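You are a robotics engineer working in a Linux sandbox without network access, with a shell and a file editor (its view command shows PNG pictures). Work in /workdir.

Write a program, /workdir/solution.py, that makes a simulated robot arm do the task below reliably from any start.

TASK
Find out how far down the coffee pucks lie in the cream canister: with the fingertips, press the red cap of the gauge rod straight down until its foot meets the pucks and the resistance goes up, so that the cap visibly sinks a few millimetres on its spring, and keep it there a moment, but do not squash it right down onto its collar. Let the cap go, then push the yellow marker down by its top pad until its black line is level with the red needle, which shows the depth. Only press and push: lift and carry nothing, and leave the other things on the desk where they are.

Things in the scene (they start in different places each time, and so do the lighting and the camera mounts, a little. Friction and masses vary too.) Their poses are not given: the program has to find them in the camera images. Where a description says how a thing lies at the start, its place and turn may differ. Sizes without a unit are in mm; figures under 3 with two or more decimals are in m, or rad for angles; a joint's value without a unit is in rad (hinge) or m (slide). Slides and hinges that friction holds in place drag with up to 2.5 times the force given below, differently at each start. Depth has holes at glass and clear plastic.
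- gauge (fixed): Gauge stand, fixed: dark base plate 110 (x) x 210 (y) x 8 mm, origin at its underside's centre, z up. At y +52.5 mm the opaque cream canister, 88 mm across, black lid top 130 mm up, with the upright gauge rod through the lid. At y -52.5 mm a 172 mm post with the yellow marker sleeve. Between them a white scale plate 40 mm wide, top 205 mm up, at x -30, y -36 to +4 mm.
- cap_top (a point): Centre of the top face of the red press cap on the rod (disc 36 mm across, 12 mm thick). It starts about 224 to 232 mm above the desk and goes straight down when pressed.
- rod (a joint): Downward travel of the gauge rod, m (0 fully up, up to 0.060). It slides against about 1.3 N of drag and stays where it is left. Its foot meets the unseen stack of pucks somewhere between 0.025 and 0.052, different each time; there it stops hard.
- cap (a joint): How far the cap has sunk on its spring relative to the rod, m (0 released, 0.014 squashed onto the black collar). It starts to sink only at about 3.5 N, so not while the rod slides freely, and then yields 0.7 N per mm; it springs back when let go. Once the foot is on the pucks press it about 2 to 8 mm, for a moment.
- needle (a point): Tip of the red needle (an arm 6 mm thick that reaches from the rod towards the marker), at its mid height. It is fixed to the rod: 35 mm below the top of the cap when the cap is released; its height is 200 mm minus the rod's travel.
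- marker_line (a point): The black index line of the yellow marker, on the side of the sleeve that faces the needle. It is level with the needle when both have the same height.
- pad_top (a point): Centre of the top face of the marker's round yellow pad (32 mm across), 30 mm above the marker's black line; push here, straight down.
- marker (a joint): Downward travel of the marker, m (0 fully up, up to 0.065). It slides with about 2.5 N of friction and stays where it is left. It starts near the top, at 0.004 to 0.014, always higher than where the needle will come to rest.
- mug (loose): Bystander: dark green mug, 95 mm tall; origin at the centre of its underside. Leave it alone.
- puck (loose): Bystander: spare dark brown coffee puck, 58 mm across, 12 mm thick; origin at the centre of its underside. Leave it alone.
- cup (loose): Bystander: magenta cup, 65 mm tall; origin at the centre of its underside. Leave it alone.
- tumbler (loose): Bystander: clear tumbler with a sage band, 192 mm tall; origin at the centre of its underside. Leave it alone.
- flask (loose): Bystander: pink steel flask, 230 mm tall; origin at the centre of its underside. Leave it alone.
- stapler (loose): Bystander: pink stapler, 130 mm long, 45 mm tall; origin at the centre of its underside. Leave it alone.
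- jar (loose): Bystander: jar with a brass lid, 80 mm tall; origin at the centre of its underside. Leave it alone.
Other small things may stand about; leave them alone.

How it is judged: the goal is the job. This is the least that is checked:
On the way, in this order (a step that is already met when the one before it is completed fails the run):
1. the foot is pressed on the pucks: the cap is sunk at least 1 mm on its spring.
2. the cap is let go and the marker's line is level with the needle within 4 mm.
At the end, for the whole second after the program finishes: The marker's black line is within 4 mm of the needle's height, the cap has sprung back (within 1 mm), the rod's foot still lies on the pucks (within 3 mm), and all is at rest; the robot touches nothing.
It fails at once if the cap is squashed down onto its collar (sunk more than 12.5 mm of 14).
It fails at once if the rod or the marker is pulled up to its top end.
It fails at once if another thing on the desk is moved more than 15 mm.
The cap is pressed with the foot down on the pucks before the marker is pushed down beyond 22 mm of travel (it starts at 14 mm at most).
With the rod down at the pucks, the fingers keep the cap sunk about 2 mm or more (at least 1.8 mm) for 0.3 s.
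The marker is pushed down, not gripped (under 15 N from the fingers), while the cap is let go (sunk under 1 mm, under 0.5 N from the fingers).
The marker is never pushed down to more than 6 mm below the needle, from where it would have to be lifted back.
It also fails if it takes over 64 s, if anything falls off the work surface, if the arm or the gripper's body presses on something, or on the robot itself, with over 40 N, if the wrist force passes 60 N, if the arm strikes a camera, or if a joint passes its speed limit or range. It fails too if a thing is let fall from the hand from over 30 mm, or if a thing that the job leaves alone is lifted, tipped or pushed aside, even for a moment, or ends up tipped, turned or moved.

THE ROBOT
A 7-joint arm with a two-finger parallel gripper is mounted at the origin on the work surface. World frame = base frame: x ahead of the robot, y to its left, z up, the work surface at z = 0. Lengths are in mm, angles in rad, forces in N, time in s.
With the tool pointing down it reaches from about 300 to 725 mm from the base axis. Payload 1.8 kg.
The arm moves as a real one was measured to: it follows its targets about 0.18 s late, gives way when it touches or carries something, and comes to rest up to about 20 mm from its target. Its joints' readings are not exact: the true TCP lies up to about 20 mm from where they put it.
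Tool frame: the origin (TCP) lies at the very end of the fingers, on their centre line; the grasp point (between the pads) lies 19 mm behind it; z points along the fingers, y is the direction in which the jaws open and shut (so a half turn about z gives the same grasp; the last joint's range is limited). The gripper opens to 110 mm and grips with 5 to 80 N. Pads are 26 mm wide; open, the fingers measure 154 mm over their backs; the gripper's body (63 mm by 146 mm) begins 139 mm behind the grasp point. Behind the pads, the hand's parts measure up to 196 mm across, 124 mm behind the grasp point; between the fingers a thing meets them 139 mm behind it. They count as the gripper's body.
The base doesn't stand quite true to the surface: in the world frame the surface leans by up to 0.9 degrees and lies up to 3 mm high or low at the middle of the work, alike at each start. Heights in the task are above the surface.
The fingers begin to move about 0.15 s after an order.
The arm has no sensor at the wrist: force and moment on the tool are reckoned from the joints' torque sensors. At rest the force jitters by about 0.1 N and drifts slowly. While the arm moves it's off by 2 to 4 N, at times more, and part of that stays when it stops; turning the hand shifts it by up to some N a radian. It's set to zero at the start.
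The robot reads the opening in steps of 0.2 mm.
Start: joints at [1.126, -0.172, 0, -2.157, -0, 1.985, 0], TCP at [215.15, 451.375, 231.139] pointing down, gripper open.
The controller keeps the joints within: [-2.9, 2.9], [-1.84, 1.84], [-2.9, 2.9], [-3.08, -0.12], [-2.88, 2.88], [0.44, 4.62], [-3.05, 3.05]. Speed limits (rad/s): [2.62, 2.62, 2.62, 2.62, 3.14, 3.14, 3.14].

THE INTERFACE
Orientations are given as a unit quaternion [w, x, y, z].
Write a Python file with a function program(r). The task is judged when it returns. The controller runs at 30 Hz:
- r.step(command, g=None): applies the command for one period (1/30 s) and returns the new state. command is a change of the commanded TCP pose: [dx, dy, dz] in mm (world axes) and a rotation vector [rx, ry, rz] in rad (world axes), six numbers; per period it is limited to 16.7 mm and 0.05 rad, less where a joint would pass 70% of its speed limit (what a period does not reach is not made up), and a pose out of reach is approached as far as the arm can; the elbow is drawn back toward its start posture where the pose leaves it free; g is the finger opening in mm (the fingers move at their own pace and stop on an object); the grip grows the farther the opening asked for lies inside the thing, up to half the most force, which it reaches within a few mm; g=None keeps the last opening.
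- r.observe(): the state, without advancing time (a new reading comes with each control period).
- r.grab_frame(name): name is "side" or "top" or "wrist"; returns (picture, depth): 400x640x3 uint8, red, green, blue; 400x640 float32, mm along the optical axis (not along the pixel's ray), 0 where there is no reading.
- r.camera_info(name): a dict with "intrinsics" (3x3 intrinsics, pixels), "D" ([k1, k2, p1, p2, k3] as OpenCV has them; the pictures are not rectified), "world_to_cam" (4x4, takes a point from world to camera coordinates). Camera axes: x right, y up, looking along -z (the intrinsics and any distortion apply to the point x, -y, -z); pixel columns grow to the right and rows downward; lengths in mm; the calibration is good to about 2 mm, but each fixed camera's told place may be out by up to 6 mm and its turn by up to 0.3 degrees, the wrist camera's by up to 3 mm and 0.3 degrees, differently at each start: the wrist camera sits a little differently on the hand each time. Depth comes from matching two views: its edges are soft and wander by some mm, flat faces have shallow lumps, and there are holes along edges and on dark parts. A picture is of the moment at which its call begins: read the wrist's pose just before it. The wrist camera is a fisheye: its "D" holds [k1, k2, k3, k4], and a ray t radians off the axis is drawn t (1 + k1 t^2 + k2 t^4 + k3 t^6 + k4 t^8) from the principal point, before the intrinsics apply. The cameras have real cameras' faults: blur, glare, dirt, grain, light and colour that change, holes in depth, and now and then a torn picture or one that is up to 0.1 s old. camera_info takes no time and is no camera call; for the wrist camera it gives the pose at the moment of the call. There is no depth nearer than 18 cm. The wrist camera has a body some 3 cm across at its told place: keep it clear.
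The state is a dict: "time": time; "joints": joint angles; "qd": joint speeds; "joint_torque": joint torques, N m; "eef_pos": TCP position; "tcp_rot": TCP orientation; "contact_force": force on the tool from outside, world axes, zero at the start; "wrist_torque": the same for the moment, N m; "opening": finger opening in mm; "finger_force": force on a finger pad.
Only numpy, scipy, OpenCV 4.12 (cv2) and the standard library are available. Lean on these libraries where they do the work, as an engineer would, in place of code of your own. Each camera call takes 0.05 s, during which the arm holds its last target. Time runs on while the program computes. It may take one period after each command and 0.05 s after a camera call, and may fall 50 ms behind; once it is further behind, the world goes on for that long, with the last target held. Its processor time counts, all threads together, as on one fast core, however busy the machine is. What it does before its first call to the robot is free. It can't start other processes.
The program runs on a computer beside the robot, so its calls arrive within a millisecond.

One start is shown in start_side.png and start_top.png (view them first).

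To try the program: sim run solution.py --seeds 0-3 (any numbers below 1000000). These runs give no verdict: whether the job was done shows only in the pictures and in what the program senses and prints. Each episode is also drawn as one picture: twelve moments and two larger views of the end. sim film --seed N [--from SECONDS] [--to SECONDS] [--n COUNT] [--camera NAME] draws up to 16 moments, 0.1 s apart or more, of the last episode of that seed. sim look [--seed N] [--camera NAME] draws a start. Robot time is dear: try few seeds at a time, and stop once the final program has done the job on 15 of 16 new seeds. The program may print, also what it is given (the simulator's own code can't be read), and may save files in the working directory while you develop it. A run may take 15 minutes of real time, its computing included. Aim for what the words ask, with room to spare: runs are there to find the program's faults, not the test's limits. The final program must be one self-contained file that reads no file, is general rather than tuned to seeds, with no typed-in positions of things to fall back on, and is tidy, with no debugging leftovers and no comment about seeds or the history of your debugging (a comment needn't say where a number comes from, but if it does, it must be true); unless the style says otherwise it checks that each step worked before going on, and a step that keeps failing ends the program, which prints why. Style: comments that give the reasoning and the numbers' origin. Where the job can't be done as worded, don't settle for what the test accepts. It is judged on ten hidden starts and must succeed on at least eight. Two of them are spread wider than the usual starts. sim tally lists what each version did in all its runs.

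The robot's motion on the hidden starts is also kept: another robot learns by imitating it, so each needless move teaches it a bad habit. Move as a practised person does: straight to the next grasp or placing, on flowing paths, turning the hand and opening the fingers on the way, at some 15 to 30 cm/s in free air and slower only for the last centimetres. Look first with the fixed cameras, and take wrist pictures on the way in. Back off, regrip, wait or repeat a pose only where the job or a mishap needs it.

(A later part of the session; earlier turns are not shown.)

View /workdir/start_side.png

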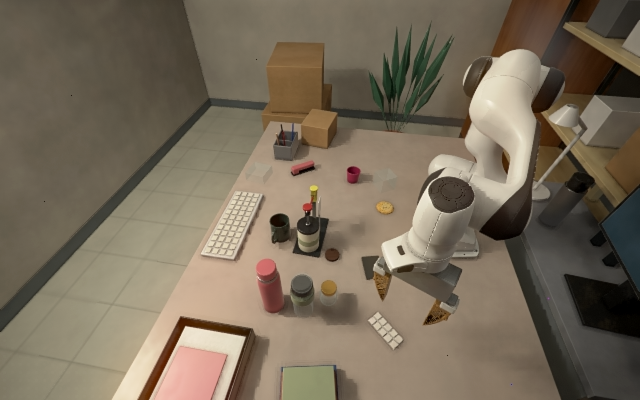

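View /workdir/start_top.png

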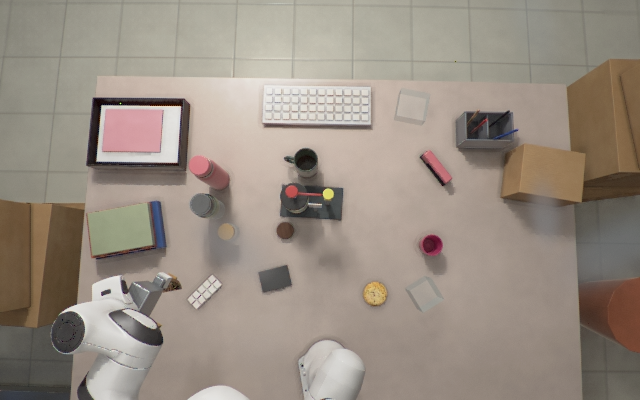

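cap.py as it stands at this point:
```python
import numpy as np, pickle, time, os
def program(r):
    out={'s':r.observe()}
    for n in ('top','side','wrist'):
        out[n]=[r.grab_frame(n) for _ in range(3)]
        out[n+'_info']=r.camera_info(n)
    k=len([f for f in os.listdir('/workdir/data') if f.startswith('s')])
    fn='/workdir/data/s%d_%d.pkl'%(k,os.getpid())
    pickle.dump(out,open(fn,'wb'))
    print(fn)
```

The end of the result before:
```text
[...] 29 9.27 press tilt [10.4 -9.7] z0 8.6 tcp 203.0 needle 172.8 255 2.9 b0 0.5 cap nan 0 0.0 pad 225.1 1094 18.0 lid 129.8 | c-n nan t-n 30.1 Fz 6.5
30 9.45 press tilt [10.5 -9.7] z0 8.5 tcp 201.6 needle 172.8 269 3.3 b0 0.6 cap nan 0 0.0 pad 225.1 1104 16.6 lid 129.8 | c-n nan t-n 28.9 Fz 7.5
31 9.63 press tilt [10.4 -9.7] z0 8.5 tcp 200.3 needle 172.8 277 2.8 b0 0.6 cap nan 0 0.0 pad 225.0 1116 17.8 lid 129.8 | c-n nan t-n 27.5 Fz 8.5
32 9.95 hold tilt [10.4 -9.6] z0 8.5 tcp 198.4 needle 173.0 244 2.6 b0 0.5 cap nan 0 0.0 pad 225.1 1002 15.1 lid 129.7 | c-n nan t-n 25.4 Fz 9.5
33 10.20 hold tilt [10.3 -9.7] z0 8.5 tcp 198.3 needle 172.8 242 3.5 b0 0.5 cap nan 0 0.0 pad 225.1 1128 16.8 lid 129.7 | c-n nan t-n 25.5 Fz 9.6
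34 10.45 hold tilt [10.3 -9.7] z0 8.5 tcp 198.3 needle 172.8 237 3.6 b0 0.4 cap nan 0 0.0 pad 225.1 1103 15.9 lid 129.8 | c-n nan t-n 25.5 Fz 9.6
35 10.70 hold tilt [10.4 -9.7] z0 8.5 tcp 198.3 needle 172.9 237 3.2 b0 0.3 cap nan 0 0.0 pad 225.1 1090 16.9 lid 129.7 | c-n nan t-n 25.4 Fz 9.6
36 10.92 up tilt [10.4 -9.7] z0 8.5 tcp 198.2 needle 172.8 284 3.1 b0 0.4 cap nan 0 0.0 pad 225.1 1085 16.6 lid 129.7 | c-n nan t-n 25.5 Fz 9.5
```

```bash
cd /workdir; rm data/exp1_*; cat > solution.py <<'E'
"""Sound the coffee canister with its gauge rod, then set the marker to the needle.

The overhead camera finds the red cap and the yellow pad. The hand swings over with its fingers
shut, presses the cap, hops to the pad, pushes that down and lifts off.

The joint readings may be 20 mm out and the force reading 2 to 4 N, too coarse for a job that is
a matter of millimetres. So the wrist camera measures every height against the desk in the same
picture, which makes those errors drop out, and force is only a backstop.

Units are mm, s, N and rad. A "height" is above the desk; a "z" is in the arm's own readings.
"""
from collections import deque

import cv2
import numpy as np
from scipy.interpolate import BPoly

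cv2.setNumThreads(1)  # All threads' time is charged to the program, so more of them gain nothing.

# The gauge, from the task's description.
CAP_RADIUS = 18.0
PAD_RADIUS = 16.0
SPACING = 105.0           # Rod and post stand 52.5 mm either side of the stand's centre.
START_HEIGHT = 228.0      # The cap starts at 224 to 232 mm; the pad was seen at much the same.
CAP_OVER_NEEDLE = 32.0    # Released cap over the needle's top face: 35 mm less half of 6 mm.
PAD_OVER_NEEDLE = 27.0    # The same for the pad when the marker is level: 30 mm less half of 6 mm.
NEEDLE_LOWEST = 151.0     # The needle's top face is at 203 mm less the rod's travel, and the
NEEDLE_HIGHEST = 178.0    # pucks stop the rod after 25 to 52 mm.

# Pressing and pushing.
SINK_GOAL = 5.0           # The middle of the 2 to 8 mm asked for.
SINK_ENOUGH = 3.0         # The hold is timed from here, clear of the least 1.8 mm.
HOLD_TIME = 0.5           # 0.3 s is the least; the arm's lag adds to it on letting go.
SINK_PER_COMMAND = 0.55   # Measured: the arm gives way, so 1 mm commanded sinks the cap this far.
PRESS_SPEED = 24.0        # What is under way when the stop is seen then sinks the cap about 5 mm.
PUSH_SPEED = 45.0
CAP_FORCE_LIMIT = 11.0    # 8 mm of sink takes 9.1 N, the fatal 12.5 mm takes 12.25 N.
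PAD_FORCE_LIMIT = 13.0    # The marker drags with 6.25 N at most; 15 N would count as gripping.
LEVEL_TOLERANCE = 2.5     # 4 mm is allowed; the rest is left for the camera's error.

# Moving.
PERIOD = 1 / 30
LAG = 0.2                 # Measured delay of the arm behind its target.
MAX_STEP = 16.0           # The controller drops whatever exceeds 16.7 mm in a period.
TRAVEL_SPEED = 290.0
ACCELERATION = 800.0
STANDOFF = 8.0            # A swing ends this far above the cap or pad and runs on into the press.
CENTRED = 7.0             # Off-centre by less, the fingertips land well inside a 16 mm radius.
ATTEMPTS = 3

UP = np.array([0.0, 0.0, 1.0])
TO_OPENCV = np.diag([1.0, -1.0, -1.0])  # The cameras look along -z with y up; OpenCV's along +z.


class StepFailed(Exception):
    """A step did not work, but may on another attempt."""


class JobFailed(Exception):
    """The job cannot be finished."""


# ------------------------------------------------------------------ the fixed cameras

def disc_candidates(tinted, level, radius):
    """The best few (score, pixel) for a free-standing disc; 1 is a perfect score.

    The ring round the disc must not be at the disc's height: that rules out the pink flask,
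    whose lid is as high as the cap but wider.
    """
    reach = int(radius) + 5
    distance = np.hypot(*np.mgrid[-reach:reach + 1, -reach:reach + 1])
    disc = (distance <= radius - 0.5).astype(np.float32)
    ring = ((distance >= radius + 1.5) & (distance <= radius + 3.5)).astype(np.float32)
    score = (cv2.filter2D(tinted, -1, disc / disc.sum())
             - cv2.filter2D(level, -1, ring / ring.sum()))
    found = []
    for _ in range(5):
        _, best, _, pixel = cv2.minMaxLoc(score)
        found.append((best, np.array(pixel)))
        cv2.circle(score, pixel, reach, -1.0, -1)
    return found


def locate_gauge(r, camera):
    """Rough (x, y) of the cap and of the pad from one fixed camera, or None."""
    info = r.camera_info(camera)
    picture, depth = r.grab_frame(camera)

    # Redraw the view as a map of the arm's reach at the cap's height, where both discs are
    # round and of known size. A cell is about what an overhead pixel covers there.
    cell, corner, size = 3.0, np.array([200.0, -600.0]), (200, 400)
    map_to_world = np.array([[cell, 0, corner[0]], [0, cell, corner[1]],
                             [0, 0, START_HEIGHT], [0, 0, 1]])
    map_to_cam = TO_OPENCV @ info["world_to_cam"][:3] @ map_to_world
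    u, v = cv2.initUndistortRectifyMap(info["intrinsics"], info["D"], np.linalg.inv(map_to_cam),
                                       np.eye(3), size, cv2.CV_32FC1)
    colour = cv2.remap(picture, u, v, cv2.INTER_LINEAR).astype(np.float32)
    depth = cv2.remap(depth, u, v, cv2.INTER_NEAREST)
    rows, columns = np.indices(depth.shape)
    map_depth = map_to_cam[2, 0] * columns + map_to_cam[2, 1] * rows + map_to_cam[2, 2]
    camera_z = np.linalg.inv(info["world_to_cam"])[2, 3]
    above_map = (camera_z - START_HEIGHT) * (1 - depth / map_depth)
    # 22 mm covers the discs' own spread, the desk's lean and the camera's error.
    level = (depth > 0) & (np.abs(above_map) < 22)
    plausible = level | (depth == 0)  # A hole in the depth is no evidence against a disc.

    # Colour as a share of brightness outlasts the changes of light. Even washed out by glare
    # the cap measured about 0.2 and the pad 0.1.
    red, green, blue = cv2.split(colour)
    brightness = red + green + blue + 15
    redness = np.clip((red - green - np.abs(green - blue)) / brightness / 0.18, 0, 1)
    yellowness = np.clip((green - blue) / brightness / 0.10, 0, 1)
    level = level.astype(np.float32)
    caps = disc_candidates(redness * plausible, level, CAP_RADIUS / cell)
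    pads = disc_candidates(yellowness * plausible, level, PAD_RADIUS / cell)
    pairs = [(cap_score * pad_score, cap, pad) for cap_score, cap in caps for pad_score, pad in pads
             if min(cap_score, pad_score) > 0.3
             and abs(cell * np.linalg.norm(cap - pad) - SPACING) < 15]
    if not pairs:
        return None
    _, cap, pad = max(pairs, key=lambda pair: pair[0])
    return corner + cell * cap, corner + cell * pad


def find_gauge(r):
    """Look from above; the slanting side view is the reserve against glare."""
    for camera in ("top", "top", "side") * ATTEMPTS:
        found = locate_gauge(r, camera)
        if found is not None:
            return found
    raise JobFailed("the fixed cameras show no red cap with a yellow pad beside it")


# ------------------------------------------------------------------ the wrist camera

def fisheye_rays(info):
    """For each pixel, the point in camera axes that lies at a depth of 1 mm."""
    k = info["intrinsics"]
    rows, columns = np.indices((400, 640))
    x, y = (columns - k[0, 2]) / k[0, 0], (rows - k[1, 2]) / k[1, 1]
    drawn = np.hypot(x, y)
    # The lens is radial, so undistorting one radius and interpolating serves all the pixels.
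    radii = np.linspace(1e-3, drawn.max(), 200)
    samples = np.column_stack([radii, np.zeros_like(radii)])[None]
    stretch = cv2.fisheye.undistortPoints(samples, np.eye(3), info["D"])[0, :, 0] / radii
    stretch = np.interp(drawn, radii, stretch)
    return np.dstack([x * stretch, -y * stretch, -np.ones_like(x)]).astype(np.float32)


def fit_desk(points):
    """(a, b, c) of the desk's plane z = a x + b y + c, or None if too little of it shows."""
    points = points[np.abs(points[:, 2]) < 50]
    if len(points) < 500:
        return None
    terms = np.column_stack([points[:, :2], np.ones(len(points))])
    plane = np.array([0.0, 0.0, np.median(points[:, 2])])
    # The band narrows to under three times the depth's noise of 0.9 mm, which sheds flat things
    # such as the gauge's 8 mm base plate.
    for band in (12.0, 6.0, 4.0, 2.5, 2.5):
        inside = np.abs(points[:, 2] - terms @ plane) < band
        plane = np.linalg.lstsq(terms[inside], points[inside, 2], rcond=None)[0]
    return plane if inside.mean() > 0.4 else None


def top_face(points, least):
    """Those of the (x, y, height) points that make up the highest flat face, or None."""
    if len(points) < least:
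        return None
    # Skipping the very highest points passes over stray readings; 2 mm is twice the noise.
    height = np.sort(points[:, 2])[-least // 2]
    for _ in range(3):
        face = points[np.abs(points[:, 2] - height) < 2.0]
        height = np.median(face[:, 2])
    return face if len(face) >= least else None


class Track:
    """A measured quantity: the median of its last five readings, which discards the odd late or
    torn picture, or the first guess until there is a reading."""

    def __init__(self, guess):
        self.value = guess
        self.readings = deque(maxlen=5)

    def add(self, reading):
        if reading is not None:
            self.readings.append(reading)
            self.value = np.median(self.readings, axis=0)

    def restart(self):
        self.readings.clear()

    @property
    def known(self):
        return len(self.readings) >= 3


class Disc(Track):
    """(x, y, height) of the centre of the cap's or the pad's top face."""

    def __init__(self, name, xy, radius):
        super().__init__(np.append(xy, START_HEIGHT))
        self.name = name
        self.radius = radius

    def search(self, points):
        # The window allows for 30 mm between the fixed camera's idea of the place and the arm's,
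        # and still ends short of the other disc.
        near = np.linalg.norm(points[:, :2] - self.value[:2], axis=1) < self.radius + 32
        face = top_face(points[near], least=200)
        if face is None:
            return
        spread = np.linalg.norm(face[:, :2] - np.median(face[:, :2], axis=0), axis=1)
        face = face[spread < 1.6 * self.radius]
        if len(face) < 100:
            return
        # Unlike a centroid, the enclosing circle is not drawn aside by holes or a hidden edge;
        # it comes out the right size only if about half the disc or more shows.
        centre, radius = cv2.minEnclosingCircle(face[:, :2].astype(np.float32))
        if -1.5 < radius - self.radius < 4.0:
            self.add(np.append(centre, np.median(face[:, 2])))


class Gauge:
    """What the wrist camera has seen of the gauge."""

    def __init__(self, r, cap_xy, pad_xy):
        self.r = r
        self.rays = fisheye_rays(r.camera_info("wrist"))
        self.cap = Disc("cap", cap_xy, CAP_RADIUS)
        self.pad = Disc("pad", pad_xy, PAD_RADIUS)
        self.desk = Track(0.0)       # z of the desk under the hand.
        self.needle = Track(None)    # Height of the needle's top face.
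        self.sighting = None         # Latest (time, needle's height, TCP's height over it).
        self.last_look = -np.inf
        # The TCP's height over the needle while it rests on the unsunk cap. Learning it while
        # the rod slides takes out the 3 mm by which the camera may sit wrongly on the hand.
        self.touch_gap = Track(CAP_OVER_NEEDLE)

    def place(self, disc):
        """A disc's centre in the arm's own readings."""
        return disc.value + self.desk.value * UP

    def look(self):
        """Take and measure a picture, at most every other period so that the arm keeps moving."""
        state, info = self.r.observe(), self.r.camera_info("wrist")
        if state["time"] - self.last_look < 0.11:
            return
        self.last_look = state["time"]
        _, depth = self.r.grab_frame("wrist")
        to_world = np.linalg.inv(info["world_to_cam"])
        turn, origin = to_world[:3, :3], to_world[:3, 3]

        def cloud(pixels):
            return (self.rays[pixels] * depth[pixels][:, None]) @ turn.T + origin

        sparse = np.zeros(depth.shape, bool)
        sparse[::7, ::7] = True
        plane = fit_desk(cloud(sparse & (depth > 0)))
        if plane is None:
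            return
        tcp = state["eef_pos"]
        desk_z = plane @ [tcp[0], tcp[1], 1.0]
        self.desk.add(desk_z)

        # Keep what stands above the canister's 130 mm lid, less the robot's own fingers.
        z = depth * (self.rays @ turn[2].astype(np.float32)) + origin[2]
        points = cloud((depth > 0) & (z > desk_z + 130))
        points[:, 2] -= points[:, :2] @ plane[:2] + plane[2]
        fingers = ((np.linalg.norm(points[:, :2] - tcp[:2], axis=1) < 45)
                   & (points[:, 2] > tcp[2] - desk_z - 6))
        points = points[~fingers & (points[:, 2] > 140) & (points[:, 2] < 250)]
        self.cap.search(points)
        self.pad.search(points)

        needle = self.find_needle(points)
        if needle is not None:
            self.needle.add(needle)
            self.sighting = (state["time"], needle, tcp[2] - desk_z - needle)

    def find_needle(self, points):
        """Height of the needle's top face, from the stretch that is clear of both discs."""
        along = (self.pad.value - self.cap.value)[:2]
        along = along / np.linalg.norm(along)
        offset = points[:, :2] - self.cap.value[:2]
        # The strip is 12 mm to either side: the scale plate stands 30 mm off the line.
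        strip = ((np.abs(offset @ along - SPACING / 2) < SPACING / 2 - CAP_RADIUS - 7)
                 & (np.abs(offset @ [-along[1], along[0]]) < 12))
        face = top_face(points[strip], least=50)
        return None if face is None else np.median(face[:, 2])


# ------------------------------------------------------------------ the arm

class Arm:
    """Leads the TCP along a reference, trimming off the 20 mm or so by which it rests aside."""

    def __init__(self, r):
        self.r = r
        self.state = r.observe()
        self.reference = self.tcp.copy()
        self.commanded = self.tcp.copy()
        self.trim = np.zeros(3)
        self.trail = deque([(self.time, *self.reference)], maxlen=30)
        self.forces = deque([0.0], maxlen=5)

    @property
    def tcp(self):
        return self.state["eef_pos"]

    @property
    def time(self):
        return self.state["time"]

    @property
    def force(self):
        """Upward force on the fingers, with the spikes of the moving joints filtered out."""
        return np.median(self.forces)

    def interval(self):
        """The time that the next command must cover: a period, plus any spent on a picture."""
        return min(self.r.observe()["time"] - self.time + PERIOD, 0.1)

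    def reference_at(self, time):
        trail = np.array(self.trail)
        return np.array([np.interp(time, trail[:, 0], trail[:, axis]) for axis in (1, 2, 3)])

    def under_way(self, since):
        """Descent commanded too late to have shown by the given time."""
        return self.reference_at(since - LAG)[2] - self.reference[2]

    def step(self, reference, trim_axes=(0, 0, 0), turn=0.0):
        """Command one period, fingers shut. Axes held by a contact must not be trimmed."""
        error = self.reference_at(self.time - LAG) - self.tcp
        # A gain of 2 per second is about the most that stays well damped with the arm's lag.
        self.trim += 2.0 * self.interval() * error * trim_axes
        self.trim = np.clip(self.trim, -45, 45)
        move = reference + self.trim - self.commanded
        move *= MAX_STEP / max(np.linalg.norm(move), MAX_STEP)
        self.state = self.r.step([*move, 0.0, 0.0, turn], 0.0)
        self.commanded += move
        self.reference = np.array(reference)
        self.trail.append((self.time, *reference))
        self.forces.append(self.state["contact_force"][2])


def toward(value, goal, dt):
    """Ease a value towards a goal that jumps with each new picture."""
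    move = (goal - value) * min(dt / 0.15, 1.0)
    return value + move * (100 * dt / max(np.linalg.norm(move), 100 * dt))  # At most 100 mm/s.


def swing(arm, gauge, disc, rise, drop, end_speed, turn=0.0):
    """Arc up and over to just above a disc, arriving straight down at end_speed.

    The path is a Bezier curve whose inner control points lie `rise` above its start and `drop`
    above its end. Pictures taken on the way in bend its end onto the disc.
    """
    start, end = arm.reference, gauge.place(disc) + STANDOFF * UP
    controls = np.array([start, start + rise * UP, end + drop * UP, end + 0.6 * drop * UP, end])
    path = BPoly(controls[:, None], [0, 1])(np.linspace(0, 1, 200))
    lengths = np.append(0, np.cumsum(np.linalg.norm(np.diff(path, axis=0), axis=1)))
    total = lengths[-1]
    done = speed = turned = 0.0
    shift = np.zeros(3)
    deadline = arm.time + total / 100 + 3
    while done < total:
        if arm.time > deadline:
            raise JobFailed("the wrist camera does not find the gauge where it was expected")
        dt = arm.interval()
        left = total - done
        # Braking in proportion to the distance left gives the trim time to settle.
        limit = min(TRAVEL_SPEED, end_speed + 4.0 * left)
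        if not (gauge.cap.known and gauge.pad.known):
            # Stay high until the wrist camera has confirmed the place: lower down the fingers
            # hide the cap, and the arm's readings alone could be 20 mm out.
            limit = min(limit, 4.0 * max(left - 40, 0))
        speed = min(limit, speed + ACCELERATION * dt)
        done = min(done + speed * dt, total)
        shift = toward(shift, gauge.place(disc) + STANDOFF * UP - end, dt)
        point = np.array([np.interp(done, lengths, axis) for axis in path.T]) + shift
        # The hand has finished turning at 85% of the way, before it comes down.
        wanted = turn * (1 - np.cos(np.pi * min(done / (0.85 * total), 1.0))) / 2
        twist = np.clip(wanted - turned, -0.045, 0.045)  # The controller's limit is 0.05.
        turned += twist
        # At first the arm is only unloading and breaking its joints' friction: nothing to trim.
        arm.step(point, trim_axes=(1, 1, 1) if done > 30 else (0, 0, 0), turn=twist)
        if left < 220:
            gauge.look()


def descend(arm, gauge, disc, speed, airborne):
    """One period straight down; while airborne, centring on the disc comes first."""
    dt = arm.interval()
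    point = arm.reference.copy()
    if airborne:
        point[:2] = toward(point[:2], disc.value[:2], dt)
        off_centre = np.linalg.norm(arm.tcp[:2] - disc.value[:2])
        speed *= np.clip((CENTRED + 2 - off_centre) / 2, 0, 1)
    point[2] -= speed * dt
    arm.step(point, trim_axes=(airborne, airborne, 0))
    gauge.look()


def lift_off(arm, gauge):
    """Rise straight up until the fingers hide neither disc, and measure the gauge afresh."""
    start, began = arm.reference, arm.time
    # 55 mm of air uncovers the disc below; the joints' friction swallows some 10 mm more.
    rise, duration = arm.tcp[2] + 65 - start[2], 0.7
    while arm.time < began + duration:
        share = min((arm.time + arm.interval() - began) / duration, 1.0)
        arm.step(start + rise * (1 - np.cos(np.pi * share)) / 2 * UP)
    tracks = (gauge.cap, gauge.pad, gauge.needle)
    for track in tracks:
        track.restart()
    while arm.time < began + duration + 2:
        gauge.look()
        arm.step(arm.reference)
        if all(track.known for track in tracks):
            return
    raise JobFailed("the wrist camera cannot see the cap, the pad and the needle to check them")


# ------------------------------------------------------------------ the job

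def press_cap(arm, gauge):
    """Slide the rod onto the pucks and hold the cap sunk. Returns the needle's height there.

    While the rod slides, the needle keeps its distance below the fingertips. Once the foot is on
    the pucks the needle stays behind, and the distance shrinks by just what the cap has sunk.
    """
    if gauge.sighting is None:
        raise StepFailed("the needle does not show")
    cap_z, needle_start = gauge.place(gauge.cap)[2], gauge.needle.value
    free_force = arm.force
    counted = held_since = None
    bottomed = False
    deadline = arm.time + 10
    while arm.time < deadline:
        seen_at, needle, gap = gauge.sighting
        # The rod slides at least 14 mm, so between 2 and 12 mm the cap is surely not yet sunk.
        if seen_at != counted and 2 < needle_start - needle < 12 and needle > NEEDLE_HIGHEST + 1:
            gauge.touch_gap.add(gap)
            counted = seen_at
        sink = gauge.touch_gap.value - gap
        may_be_down = needle < NEEDLE_HIGHEST + 2
        bottomed = bottomed or (may_be_down and sink > 1.0)
        airborne = arm.tcp[2] > cap_z + 2
        if airborne:
            free_force = arm.force
        overloaded = arm.force - free_force > CAP_FORCE_LIMIT

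        if may_be_down and sink > SINK_ENOUGH:
            held_since = held_since or seen_at
            if seen_at - held_since >= HOLD_TIME:
                print(f"The foot is on the pucks: cap held sunk {sink:.1f} mm.")
                return needle
        else:
            held_since = None
            if overloaded and not bottomed:
                raise StepFailed("the fingers meet resistance, but the cap does not sink")
        if (not may_be_down and sink > 7) or needle < NEEDLE_LOWEST - 5:
            raise StepFailed("the rod does not move with the fingers as it should")

        if overloaded or arm.time - seen_at > 0.3:
            speed = 0.0  # Never press on blind.
        elif bottomed:
            expected = sink + SINK_PER_COMMAND * arm.under_way(seen_at)
            speed = np.clip(5.0 * (SINK_GOAL - expected), 0, PRESS_SPEED / 2)
        else:
            speed = PRESS_SPEED
        descend(arm, gauge, gauge.cap, speed, airborne)
    raise StepFailed("the cap was not seen to sink")


def push_marker(arm, gauge):
    """Push the pad down until the marker's line is level with the needle."""
    pad_z = gauge.place(gauge.pad)[2]
    free_force = arm.force
    deadline = arm.time + 8
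    while arm.time < deadline:
        # Level means that the pad is 5 mm lower than the released cap, so the fingertips must
        # get 5 mm lower than where they would touch that.
        goal_z = (gauge.desk.value + gauge.needle.value + gauge.touch_gap.value
                  - (CAP_OVER_NEEDLE - PAD_OVER_NEEDLE))
        left = arm.tcp[2] - goal_z
        if left < 0.6:  # The hand creeps on about this far while it turns round.
            return
        airborne = arm.tcp[2] > pad_z + 2
        if airborne:
            free_force = arm.force
        if arm.force - free_force > PAD_FORCE_LIMIT:
            raise StepFailed("the marker resists more than its friction should")
        # The marker cannot be brought back up, so brake by what is already under way.
        speed = np.clip(6.0 * (left - arm.under_way(arm.time)), 0, PUSH_SPEED)
        descend(arm, gauge, gauge.pad, speed, airborne)
    raise StepFailed("the marker did not get down to the needle")


def sound_canister(arm, gauge):
    """Swing to the cap and press it. Returns the needle's height with the foot on the pucks."""
    # With the jaws along the line from cap to pad, the camera has a clear view of the needle and
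    # the fingers are narrowest towards the scale plate. Of the two such turns take the one that
    # has the camera outwards from the base, as it starts.
    line = gauge.cap.value - gauge.pad.value
    outwards = np.arctan2(gauge.cap.value[1], gauge.cap.value[0])
    yaw = outwards + (np.arctan2(line[1], line[0]) - outwards) % np.pi - np.pi / 2
    _, qx, qy, _ = arm.state["tcp_rot"]  # Pointing down, the quaternion holds half the yaw here.
    turn = (yaw - 2 * np.arctan2(qy, qx) + np.pi) % (2 * np.pi) - np.pi
    # This arc carries the fingertips some 60 mm or more over the 230 mm flask.
    swing(arm, gauge, gauge.cap, rise=150, drop=105, end_speed=PRESS_SPEED, turn=turn)
    for attempt in range(1, ATTEMPTS + 1):
        try:
            return press_cap(arm, gauge)
        except StepFailed as reason:
            print(f"Pressing the cap, attempt {attempt}: {reason}.")
        lift_off(arm, gauge)
        if attempt < ATTEMPTS:
            swing(arm, gauge, gauge.cap, rise=0, drop=20, end_speed=PRESS_SPEED)
    raise JobFailed("the cap could not be pressed")


def set_marker(arm, gauge, needle_on_pucks):
    """Hop from the cap to the pad, push it level, lift off and check the whole gauge."""
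    # The pad stands up to 55 mm above the pressed cap: climb past it before crossing over.
    rise, drop = gauge.place(gauge.pad)[2] + 65 - arm.reference[2], 40
    for attempt in range(1, ATTEMPTS + 1):
        swing(arm, gauge, gauge.pad, rise, drop, end_speed=PUSH_SPEED)
        try:
            push_marker(arm, gauge)
        except StepFailed as reason:
            print(f"Pushing the marker, attempt {attempt}: {reason}.")
        lift_off(arm, gauge)
        needle = gauge.needle.value
        too_high = gauge.pad.value[2] - needle - PAD_OVER_NEEDLE
        if abs(needle - needle_on_pucks) > 3:
            raise JobFailed("the rod is no longer where it met the pucks")
        if gauge.cap.value[2] - needle < CAP_OVER_NEEDLE - 2:
            raise JobFailed("the cap has not sprung back")
        if too_high < -4:
            raise JobFailed(f"the marker is {-too_high:.1f} mm too low and may not be lifted")
        if too_high < LEVEL_TOLERANCE:
            print(f"The marker's line is {too_high:+.1f} mm from the needle.")
            return
        print(f"The marker is still {too_high:.1f} mm above the needle.")
        rise, drop = 0, 20
    raise JobFailed("the marker could not be set level with the needle")


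def program(r):
    try:
        gauge = Gauge(r, *find_gauge(r))
        arm = Arm(r)
        needle = sound_canister(arm, gauge)
        set_marker(arm, gauge, needle)
        print(f"Done: the pucks stop the rod after {203 - needle:.0f} mm of travel.")
    except JobFailed as reason:
        print(f"Stopped: {reason}.")
E
cat > t3.py <<'E'
import pickle,time,numpy as np,solution as S
np.set_printoptions(precision=1,suppress=True,linewidth=200)
class R:
    def __init__(s,d,k=0):s.d=d;s.k=k
    def camera_info(s,n):return s.d[n+'_info']
    def grab_frame(s,n):return s.d[n][s.k]
dc=S.disc_candidates;sc=[]
def w(*a):
    f=dc(*a);sc.append([round(x[0],2) for x in f[:2]]);return f
S.disc_candidates=w
for i in range(12):
    d=pickle.load(open(f'data/start{i}.pkl','rb'));sc.clear()
    t=time.time();a=S.locate_gauge(R(d),'top');t=time.time()-t;b=S.locate_gauge(R(d),'side')
    print(i,np.ravel(a),None if b is None else np.ravel(b)-np.ravel(a),sc,round(t,3))
class W:
    def observe(s):return s.f[0]
    def camera_info(s,n):return s.f[1]
    def grab_frame(s,n):return s.f[2]
for n,c,p in((75,[494,75],[453,-22]),(83,[592,83],[633,-13])):
    log,fr=pickle.load(open(f'data/e{n}.pkl','rb'));r=W();r.f=fr[0];t=time.time();g=S.Gauge(r,c,p);print(time.time()-t)
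    for f in fr:
        r.f=f;t=time.time();g.look();t=time.time()-t
        print(f[3],g.cap.readings[-1] if g.cap.readings else None,g.pad.readings[-1] if g.pad.readings else None,np.array(g.sighting),round(t,3))
E
OMP_NUM_THREADS=1 python3 t3.py
```

```text
0 [494.  75. 452. -24.] [-3.  9.  0. 12.] [[0.84, 0.42], [1.0, 0.18], [0.98, 0.55], [0.89, 0.81]] 0.024
1 [590.  84. 635. -12.] [ 3.  3. -3.  3.] [[0.91, 0.36], [0.93, 0.15], [0.95, 0.54], [0.92, 0.81]] 0.021
2 [ 488.  -93.  446. -192.] [ 0. 12.  6. 21.] [[0.97, 0.4], [0.97, 0.46], [0.98, 0.54], [0.93, 0.84]] 0.014
3 [ 593.  -39.  599. -141.] None [[1.0, 0.46], [0.94, 0.24], [0.9, 0.54], [0.98, 0.95]] 0.013
4 [590.  15. 551. -75.] [-159. -558.  -33. -525.] [[0.86, 0.49], [0.95, 0.27], [1.0, 1.0], [1.0, 1.0]] 0.017
5 [482. 231. 461. 132.] [0. 6. 3. 3.] [[0.91, 0.26], [0.85, 0.11], [0.97, 0.26], [0.99, 0.61]] 0.02
6 [503.  78. 491. -24.] [ 0.  3.  3. 15.] [[0.9, 0.44], [0.94, 0.3], [0.87, 0.53], [0.91, 0.8]] 0.017
7 [590. 147. 563.  45.] [ 3.  9.  3. 12.] [[0.99, 0.47], [0.9, 0.24], [0.91, 0.4], [0.86, 0.78]] 0.015
8 [512. 114. 536.  12.] [-3. -3.  0. -9.] [[1.0, 0.48], [0.84, 0.31], [0.98, 0.46], [0.92, 0.61]] 0.013
9 [ 614.  -51.  641. -153.] [-3. 15. -6. 21.] [[0.95, 0.32], [0.98, 0.24], [0.9, 0.51], [0.96, 0.82]] 0.014
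10 [593.  12. 560. -84.] None [[0.8, 0.43], [0.99, 0.14], [0.92, 0.87], [1.0, 1.0]] 0.012
11 [521.  93. 476.  -3.] [12.  3. 15. 12.] [[0.86, 0.16], [0.82, 0.17], [0.93, 0.59], [0.9, 0.74]] 0.015
0.015332698822021484
go [503.7  69.4 227.3] [460.2 -27.2 231.8] [  1.6 194.7 126.3] 0.008
go [502.3  66.9 227.3] [459.  -28.7 231.8] [  2.  195.2 116.4] 0.006
go [501.5  66.  227.3] [457.1 -29.4 231.8] [  2.3 195.2  99.4] 0.006
go [500.9  66.  227.3] [456.8 -29.3 231.8] [  2.6 194.9  92.4] 0.006
hover [500.7  65.4 227.4] [456.7 -29.7 231.9] [  3.8 195.3  92.2] 0.005
hover [500.7  65.4 227.4] [456.7 -29.7 231.9] [  3.8 195.3  92.2] 0.0
hover [501.1  66.2 227.4] [456.6 -29.8 232. ] [  4.2 195.1  91.6] 0.005
hover [500.4  65.5 227.4] [456.6 -29.7 231.9] [  4.6 195.1  75.2] 0.006
hover [500.4  65.5 227.4] [456.6 -30.1 231.9] [  5.  195.   50.8] 0.005
hover [500.4  65.5 227.4] [456.2 -30.1 231.9] [  5.7 195.1  48.9] 0.005
press [500.4  65.5 227.4] [456.2 -30.1 231.9] [  5.7 195.1  48.9] 0.0
press [500.4  65.5 227.4] [456.1 -30.1 231.9] [  6. 195.  49.] 0.005
press [500.4  65.5 227.4] [456.5 -30.1 231.9] [  6.2 195.1  47.2] 0.005
press [500.4  65.5 227.4] [456.2 -29.7 231.9] [  6.3 195.1  45.4] 0.006
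press [500.4  65.5 227.4] [456.1 -29.8 231.9] [  6.5 195.1  41.3] 0.006
press [500.4  65.5 227.4] [455.8 -29.5 231.9] [  6.7 195.   38.7] 0.005
press [500.4  65.5 227.4] [455.9 -29.7 231.9] [  6.9 195.   35.8] 0.005
press [491.7  38.2 195.2] [455.7 -29.9 231.8] [  7.1 195.1  33. ] 0.005
press [487.   38.7 194.5] [456.  -30.3 231.9] [  7.2 194.5  32.7] 0.006
press [487.   38.7 194.5] [455.7 -29.8 231.9] [  7.4 193.   32.6] 0.005
press [490.4  37.2 190.3] [455.7 -29.9 231.8] [  7.6 231.8  -8.7] 0.006
press [490.4  37.2 190.3] [455.6 -30.1 231.9] [  7.8 231.9 -11.6] 0.006
press [490.4  37.2 190.3] [455.5 -30.  231.9] [  8.  231.9 -14.5] 0.006
press [490.4  37.2 190.3] [455.8 -29.6 231.8] [  8.2 231.8 -17.3] 0.005
press [490.4  37.2 190.3] [455.2 -29.8 231.8] [  8.3 231.9 -20.1] 0.006
press [490.4  37.2 190.3] [455.1 -29.8 231.9] [  8.5 231.9 -22.9] 0.006
press [490.4  37.2 190.3] [455.3 -29.9 231.9] [  8.7 231.8 -25.7] 0.006
press [490.4  37.2 190.3] [455.5 -29.6 231.9] [  8.9 231.9 -28.5] 0.006
press [490.4  37.2 190.3] [455.5 -29.6 231.9] [  9.1 231.8 -31.3] 0.006
press [490.4  37.2 190.3] [455.1 -29.  231.8] [  9.3 231.8 -32.1] 0.006
press [490.4  37.2 190.3] [455.4 -29.8 231.9] [  9.4 231.9 -33.3] 0.006
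press [490.4  37.2 190.3] [455.8 -29.3 231.9] [  9.6 231.9 -34.5] 0.006
press [490.4  37.2 190.3] [455.5 -29.9 231.8] [  9.8 231.8 -35.8] 0.006
hold [490.4  37.2 190.3] [455.4 -29.4 231.8] [ 10.1 231.9 -37.5] 0.006
hold [490.4  37.2 190.3] [455.6 -29.5 231.9] [ 10.3 231.9 -37.5] 0.006
hold [490.4  37.2 190.3] [455.3 -29.3 231.9] [ 10.6 231.9 -37.5] 0.006
hold [490.4  37.2 190.3] [456.  -29.2 231.9] [ 10.8 231.9 -37.5] 0.006
0.0071179866790771484
go [607.7  71.1 226.6] None [  1.6 194.4 121.3] 0.006
go [605.9  67.7 226.5] [647.3 -28.3 225.1] [  2.  194.4 107.2] 0.006
go [604.6  65.8 226.5] [646.4 -29.8 225.2] [  2.3 194.6  90.1] 0.005
go [605.   65.8 226.6] [646.6 -29.8 225.2] [  2.6 194.4  83. ] 0.005
hover [604.9  66.1 226.6] [647.  -29.8 225.3] [  3.8 194.4  81.8] 0.005
hover [604.9  66.1 226.6] [647.  -29.8 225.3] [  3.8 194.4  81.8] 0.0
hover [605.3  66.2 226.5] [647.  -29.6 225.2] [  4.2 194.6  81.3] 0.005
hover [604.8  65.9 226.7] [646.6 -29.8 225.2] [  4.6 194.3  68. ] 0.005
hover [604.8  63.2 226.5] [646.2 -30.3 225.2] [  5.  194.3  48.7] 0.005
hover [605.1  64.5 226.6] [645.9 -30.3 225.2] [  5.7 194.4  48. ] 0.005
press [605.1  64.5 226.6] [645.9 -30.3 225.2] [  5.7 194.4  48. ] 0.0
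press [605.4  62.3 226.6] [646.4 -30.6 225.2] [  6.  194.4  47.9] 0.005
press [606.7  66.3 226.5] [646.2 -30.4 225.3] [  6.2 194.4  47.2] 0.005
press [606.5  65.8 226.4] [646.1 -30.3 225.1] [  6.3 194.4  45.1] 0.005
press [606.5  65.8 226.4] [645.5 -29.5 225.2] [  6.5 194.3  42.6] 0.005
press [609.   64.9 226.3] [646.2 -30.2 225.2] [  6.7 194.4  40.3] 0.005
press [609.   64.9 226.3] [645.9 -30.3 225.2] [  6.9 194.4  38.2] 0.005
press [609.   64.9 226.3] [645.6 -30.2 225.2] [  7.1 194.4  35.5] 0.005
press [619.   34.2 194.3] [646.1 -30.4 225.2] [  7.2 194.3  33.7] 0.005
press [619.   34.2 194.3] [645.9 -30.3 225.2] [  7.4 193.4  31.8] 0.005
press [618.8  34.9 191.6] [646.1 -30.1 225.2] [  7.6 191.5  31.9] 0.005
press [620.2  34.3 189.2] [645.4 -30.2 225.3] [  7.8 225.3  -4.4] 0.005
press [620.2  34.3 189.2] [645.7 -30.1 225.2] [  8.  225.2  -7.2] 0.005
press [620.2  34.3 189.2] [645.6 -30.3 225.2] [  8.2 225.2 -10. ] 0.005
press [620.2  34.3 189.2] [645.7 -29.9 225.2] [  8.3 225.2 -12.8] 0.005
press [620.2  34.3 189.2] [646.5 -29.9 225.3] [  8.5 225.3 -15.7] 0.005
press [620.2  34.3 189.2] [646.1 -29.9 225.2] [  8.7 225.3 -18.5] 0.005
press [620.2  34.3 189.2] [646.4 -30.  225.2] [  8.9 225.2 -21. ] 0.005
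press [620.2  34.3 189.2] [645.5 -30.1 225.2] [  9.1 225.2 -21.1] 0.005
press [620.2  34.3 189.2] [645.7 -29.9 225.3] [  9.3 225.3 -22.4] 0.005
press [620.2  34.3 189.2] [645.9 -29.6 225.2] [  9.4 225.2 -23.7] 0.005
press [620.2  34.3 189.2] [645.  -29.6 225.2] [  9.6 225.2 -24.9] 0.005
hold [620.2  34.3 189.2] [645.8 -29.9 225.2] [  9.9 225.2 -26.9] 0.005
hold [620.2  34.3 189.2] [645.1 -29.7 225.2] [ 10.2 225.2 -26.9] 0.005
hold [620.2  34.3 189.2] [645.2 -29.7 225.2] [ 10.4 225.3 -26.9] 0.005
hold [620.2  34.3 189.2] [645.6 -29.5 225.2] [ 10.7 225.3 -26.9] 0.005
up [620.2  34.3 189.2] [645.6 -29.9 225.3] [ 10.9 225.3 -27. ] 0.005
```

```bash
cd /workdir; python3 - <<'E'
s=open('solution.py').read()
def rep(a,b):
    global s
    assert s.count(a)==1,a
    s=s.replace(a,b)
rep('''    The ring round the disc must not be at the disc's height: that rules out the pink flask,
    whose lid is as high as the cap but wider.
''','''    The ring round the disc must have neither its height nor its colour: that rules out the pink
    flask, whose lid is as high as the cap but wider.
''')
rep("cv2.filter2D(level, -1, ring","cv2.filter2D(np.maximum(level, tinted), -1, ring")
rep('''    plausible = level | (depth == 0)  # A hole in the depth is no evidence against a disc.

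    # Colour as a share of brightness outlasts the changes of light. Even washed out by glare
    # the cap measured about 0.2 and the pad 0.1.
    red, green, blue = cv2.split(colour)
''','''    # A hole in the depth counts for less, but does not rule a disc out.
    plausible = (level + 0.6 * (depth == 0)).astype(np.float32)

    # The desk, nearly grey, gives the light's tint. With that taken out, colour as a share of
    # brightness holds up: even washed out by glare the cap measured about 0.2 and the pad 0.1.
    on_desk = (depth > 0) & (np.abs(above_map + START_HEIGHT) < 20)
    if not on_desk.any():
        return None
    tint = np.median(colour[on_desk], axis=0) + 1
    red, green, blue = cv2.split(colour * (tint.mean() / tint))
''')
rep('''    def search(self, points):
''','''    def search(self, points, fingertips):
        offset = fingertips - self.value
        if np.linalg.norm(offset[:2]) < 40 and offset[2] < 25:
            return  # The fingers hide most of it.
''')
rep('''        if len(face) < 100:
            return
        # Unlike a centroid, the enclosing circle is not drawn aside by holes or a hidden edge;
        # it comes out the right size only if about half the disc or more shows.
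''','''        # A whole disc has a standard deviation of half its radius in every direction, half a disc
        # only 0.26 of it across the cut, and the needle far less.
        if len(face) < 100 or np.linalg.eigvalsh(np.cov(face[:, :2].T))[0] < (0.3 * self.radius) ** 2:
            return
        # Unlike a centroid, the enclosing circle is not drawn aside by holes or a hidden edge.
''')
rep('''        fingers = ((np.linalg.norm(points[:, :2] - tcp[:2], axis=1) < 45)
                   & (points[:, 2] > tcp[2] - desk_z - 6))
''','''        tips = tcp - desk_z * UP
        fingers = ((np.linalg.norm(points[:, :2] - tips[:2], axis=1) < 45)
                   & (points[:, 2] > tips[2] - 6))
''')
rep("self.cap.search(points)","self.cap.search(points, tips)");rep("self.pad.search(points)","self.pad.search(points, tips)")
rep("tcp[2] - desk_z - needle","tips[2] - needle")
open('solution.py','w').write(s)
E
OMP_NUM_THREADS=1 python3 t3.py | awk 'NR<14 || NR%3==0'
cat > wrap.py <<'E'

_program=program
def program(r):
    import pickle,os,random
    class Rec:
        def __init__(s): s.log=[];s.fr=[];s.last={}
        def observe(s): return r.observe()
        def camera_info(s,n): s.last[n]=r.camera_info(n); return s.last[n]
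        def grab_frame(s,n):
            o=r.observe();f=r.grab_frame(n);s.fr.append((n,o,s.last[n],f));return f
        def step(s,c,g=None):
            o=r.step(c,g);s.log.append((o,np.array(c)));return o
    rec=Rec();ev=[];looks=[]
    G=globals()
    def tr(name):
        f=G[name]
        def w(arm,g,*a,**k):
            ev.append((name,arm.time));return f(arm,g,*a,**k)
        G[name]=w
    for n in('swing','press_cap','push_marker','lift_off'):tr(n)
    lk=Gauge.look
    def look(g):
        t=g.last_look;lk(g)
        if g.last_look!=t: looks.append((g.last_look,g.cap.value,g.pad.value,g.desk.value,g.sighting,g.touch_gap.value,g.needle.value))
    Gauge.look=look
    try:_program(rec)
    finally:
        tag='%06d'%int.from_bytes(os.urandom(2),'big');d='/workdir/data/run_'+tag;os.makedirs(d)
        print('log',tag,'t %.1f'%r.observe()['time'],[(n[:5],round(t,1)) for n,t in ev])
        pickle.dump((rec.log,ev,looks),open(d+'/log.pkl','wb'))
        for i in range(0,len(rec.fr),30): pickle.dump(rec.fr[i:i+30],open(d+'/fr%d.pkl'%(i//30),'wb'))
E
cat solution.py wrap.py > dev.py; sim run dev.py --seeds 0-2
```

```text
0 [494.  75. 455. -24.] [-3. 12. -6.  3.] [[0.66, 0.13], [0.91, 0.05], [0.92, 0.19], [0.67, 0.37]] 0.022
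1 [590.  84. 632. -12.] [3. 0. 3. 3.] [[0.9, 0.18], [0.83, 0.09], [0.81, 0.26], [0.76, 0.34]] 0.019
2 [ 488.  -93.  446. -189.] [ 0. 12.  3. 21.] [[0.92, 0.2], [0.91, 0.25], [0.83, 0.24], [0.63, 0.34]] 0.017
3 [ 593.  -39.  599. -141.] [0. 0. 0. 0.] [[0.99, 0.15], [0.92, 0.08], [0.76, 0.37], [0.64, 0.47]] 0.017
4 [590.  15. 551. -78.] [ 3. 15.  0. 15.] [[0.81, 0.18], [0.83, 0.13], [0.87, 0.47], [0.74, 0.41]] 0.017
5 [482. 231. 461. 132.] [0. 6. 3. 3.] [[0.91, 0.15], [0.73, 0.06], [0.91, 0.14], [0.47, 0.3]] 0.017
6 [503.  78. 491. -24.] [ 3.  3.  0. 12.] [[0.88, 0.16], [0.86, 0.16], [0.8, 0.3], [0.76, 0.33]] 0.017
7 [590. 147. 563.  48.] [3. 9. 6. 3.] [[0.97, 0.14], [0.84, 0.11], [0.83, 0.17], [0.78, 0.33]] 0.017
8 [512. 114. 539.   9.] [-3. -3.  0. -3.] [[0.95, 0.18], [0.75, 0.15], [0.91, 0.19], [0.82, 0.27]] 0.017
9 [ 614.  -51.  638. -153.] [-6. 15. -3. 18.] [[0.92, 0.16], [0.95, 0.13], [0.73, 0.18], [0.76, 0.33]] 0.017
10 [593.  12. 560. -84.] [-3. 21. -3. 15.] [[0.77, 0.17], [0.9, 0.06], [0.76, 0.38], [0.71, 0.33]] 0.016
11 [521.  93. 476.  -3.] [12.  3. 15.  3.] [[0.7, 0.05], [0.72, 0.06], [0.85, 0.22], [0.71, 0.29]] 0.016
0.01370382308959961
go [502.3  66.9 227.3] [459.  -28.7 231.8] [  2.  195.2 116.4] 0.007
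hover [500.7  65.4 227.4] [456.7 -29.7 231.9] [  3.8 195.3  92.2] 0.007
hover [500.4  65.5 227.4] [456.6 -29.7 231.9] [  4.6 195.1  75.2] 0.007
press [500.4  65.5 227.4] [456.2 -30.1 231.9] [  5.7 195.1  48.9] 0.0
press [500.4  65.5 227.4] [456.2 -29.7 231.9] [  6.3 195.1  45.4] 0.006
press [500.4  65.5 227.4] [455.9 -29.7 231.9] [  6.9 195.   35.8] 0.006
press [500.4  65.5 227.4] [455.7 -29.8 231.9] [  7.4 193.   32.6] 0.006
press [500.4  65.5 227.4] [455.5 -30.  231.9] [  8.  184.7  32.7] 0.006
press [500.4  65.5 227.4] [455.1 -29.8 231.9] [  8.5 176.1  32.8] 0.006
press [500.4  65.5 227.4] [455.5 -29.6 231.9] [  9.1 167.9  32.6] 0.006
press [500.4  65.5 227.4] [455.8 -29.3 231.9] [  9.6 167.9  29.4] 0.006
hold [500.4  65.5 227.4] [455.6 -29.5 231.9] [ 10.3 167.9  26.4] 0.006
0.00794076919555664
go [604.6  65.8 226.5] [646.4 -29.8 225.2] [  2.3 194.6  90.1] 0.006
hover [604.9  66.1 226.6] [647.  -29.8 225.3] [  3.8 194.4  81.8] 0.0
hover [604.8  65.9 226.7] [646.2 -30.3 225.2] [  5.  194.3  48.7] 0.005
press [604.8  65.9 226.7] [646.4 -30.6 225.2] [  6.  194.4  48. ] 0.005
press [604.8  65.9 226.7] [645.5 -29.5 225.2] [  6.5 194.3  42.6] 0.005
press [604.8  65.9 226.7] [645.6 -30.2 225.2] [  7.1 194.3  35.6] 0.005
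press [604.8  65.9 226.7] [646.1 -30.1 225.2] [  7.6 191.6  31.8] 0.005
press [604.8  65.9 226.7] [645.6 -30.3 225.2] [  8.2 183.3  31.9] 0.005
press [604.8  65.9 226.7] [646.1 -29.9 225.2] [  8.7 174.9  31.9] 0.005
press [604.8  65.9 226.7] [645.7 -29.9 225.3] [  9.3 172.8  30.2] 0.005
hold [604.8  65.9 226.7] [645.8 -29.9 225.2] [  9.9 172.9  25.5] 0.005
hold [604.8  65.9 226.7] [645.6 -29.5 225.2] [ 10.7 172.8  25.5] 0.005
seed 0: ran (12.32 s, 0.13 s of it while the program computed)
  peaks (forces smoothed over 0.04 s; joint_speed as a share of its limit): {'wrist_N': 6.22, 'joint_speed': 0.25}
  printed:
    The foot is on the pucks: cap held sunk 4.4 mm.
    Stopped: the wrist camera cannot see the cap, the pad and the needle to check them.
    log 050915 t 10.9 [('swing', 0.1), ('press', 2.5), ('swing', 5.2), ('push_', 6.2), ('lift_', 8.2)]
seed 1: ran (12.22 s, 0.28 s of it while the program computed)
  peaks (forces smoothed over 0.04 s; joint_speed as a share of its limit): {'wrist_N': 6.66, 'joint_speed': 0.22}
  printed:
    The foot is on the pucks: cap held sunk 4.2 mm.
    Stopped: the wrist camera cannot see the cap, the pad and the needle to check them.
    log 015823 t 10.7 [('swing', 0.1), ('press', 2.8), ('swing', 5.2), ('push_', 6.2), ('lift_', 7.9)]
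seed 2: ran (14.26 s, 0.09 s of it while the program computed)
  peaks (forces smoothed over 0.04 s; joint_speed as a share of its limit): {'wrist_N': 6.32, 'joint_speed': 0.21}
  printed:
    The foot is on the pucks: cap held sunk 4.5 mm.
    Stopped: the wrist camera cannot see the cap, the pad and the needle to check them.
    log 037016 t 12.9 [('swing', 0.1), ('press', 3.0), ('swing', 7.2), ('push_', 8.3), ('lift_', 10.2)]
seed 0 drawn, picture: /workdir/pics/film_17_0.png
seed 1 drawn, picture: /workdir/pics/film_17_1.png
seed 2 drawn, picture: /workdir/pics/film_17_2.png
3 run
```

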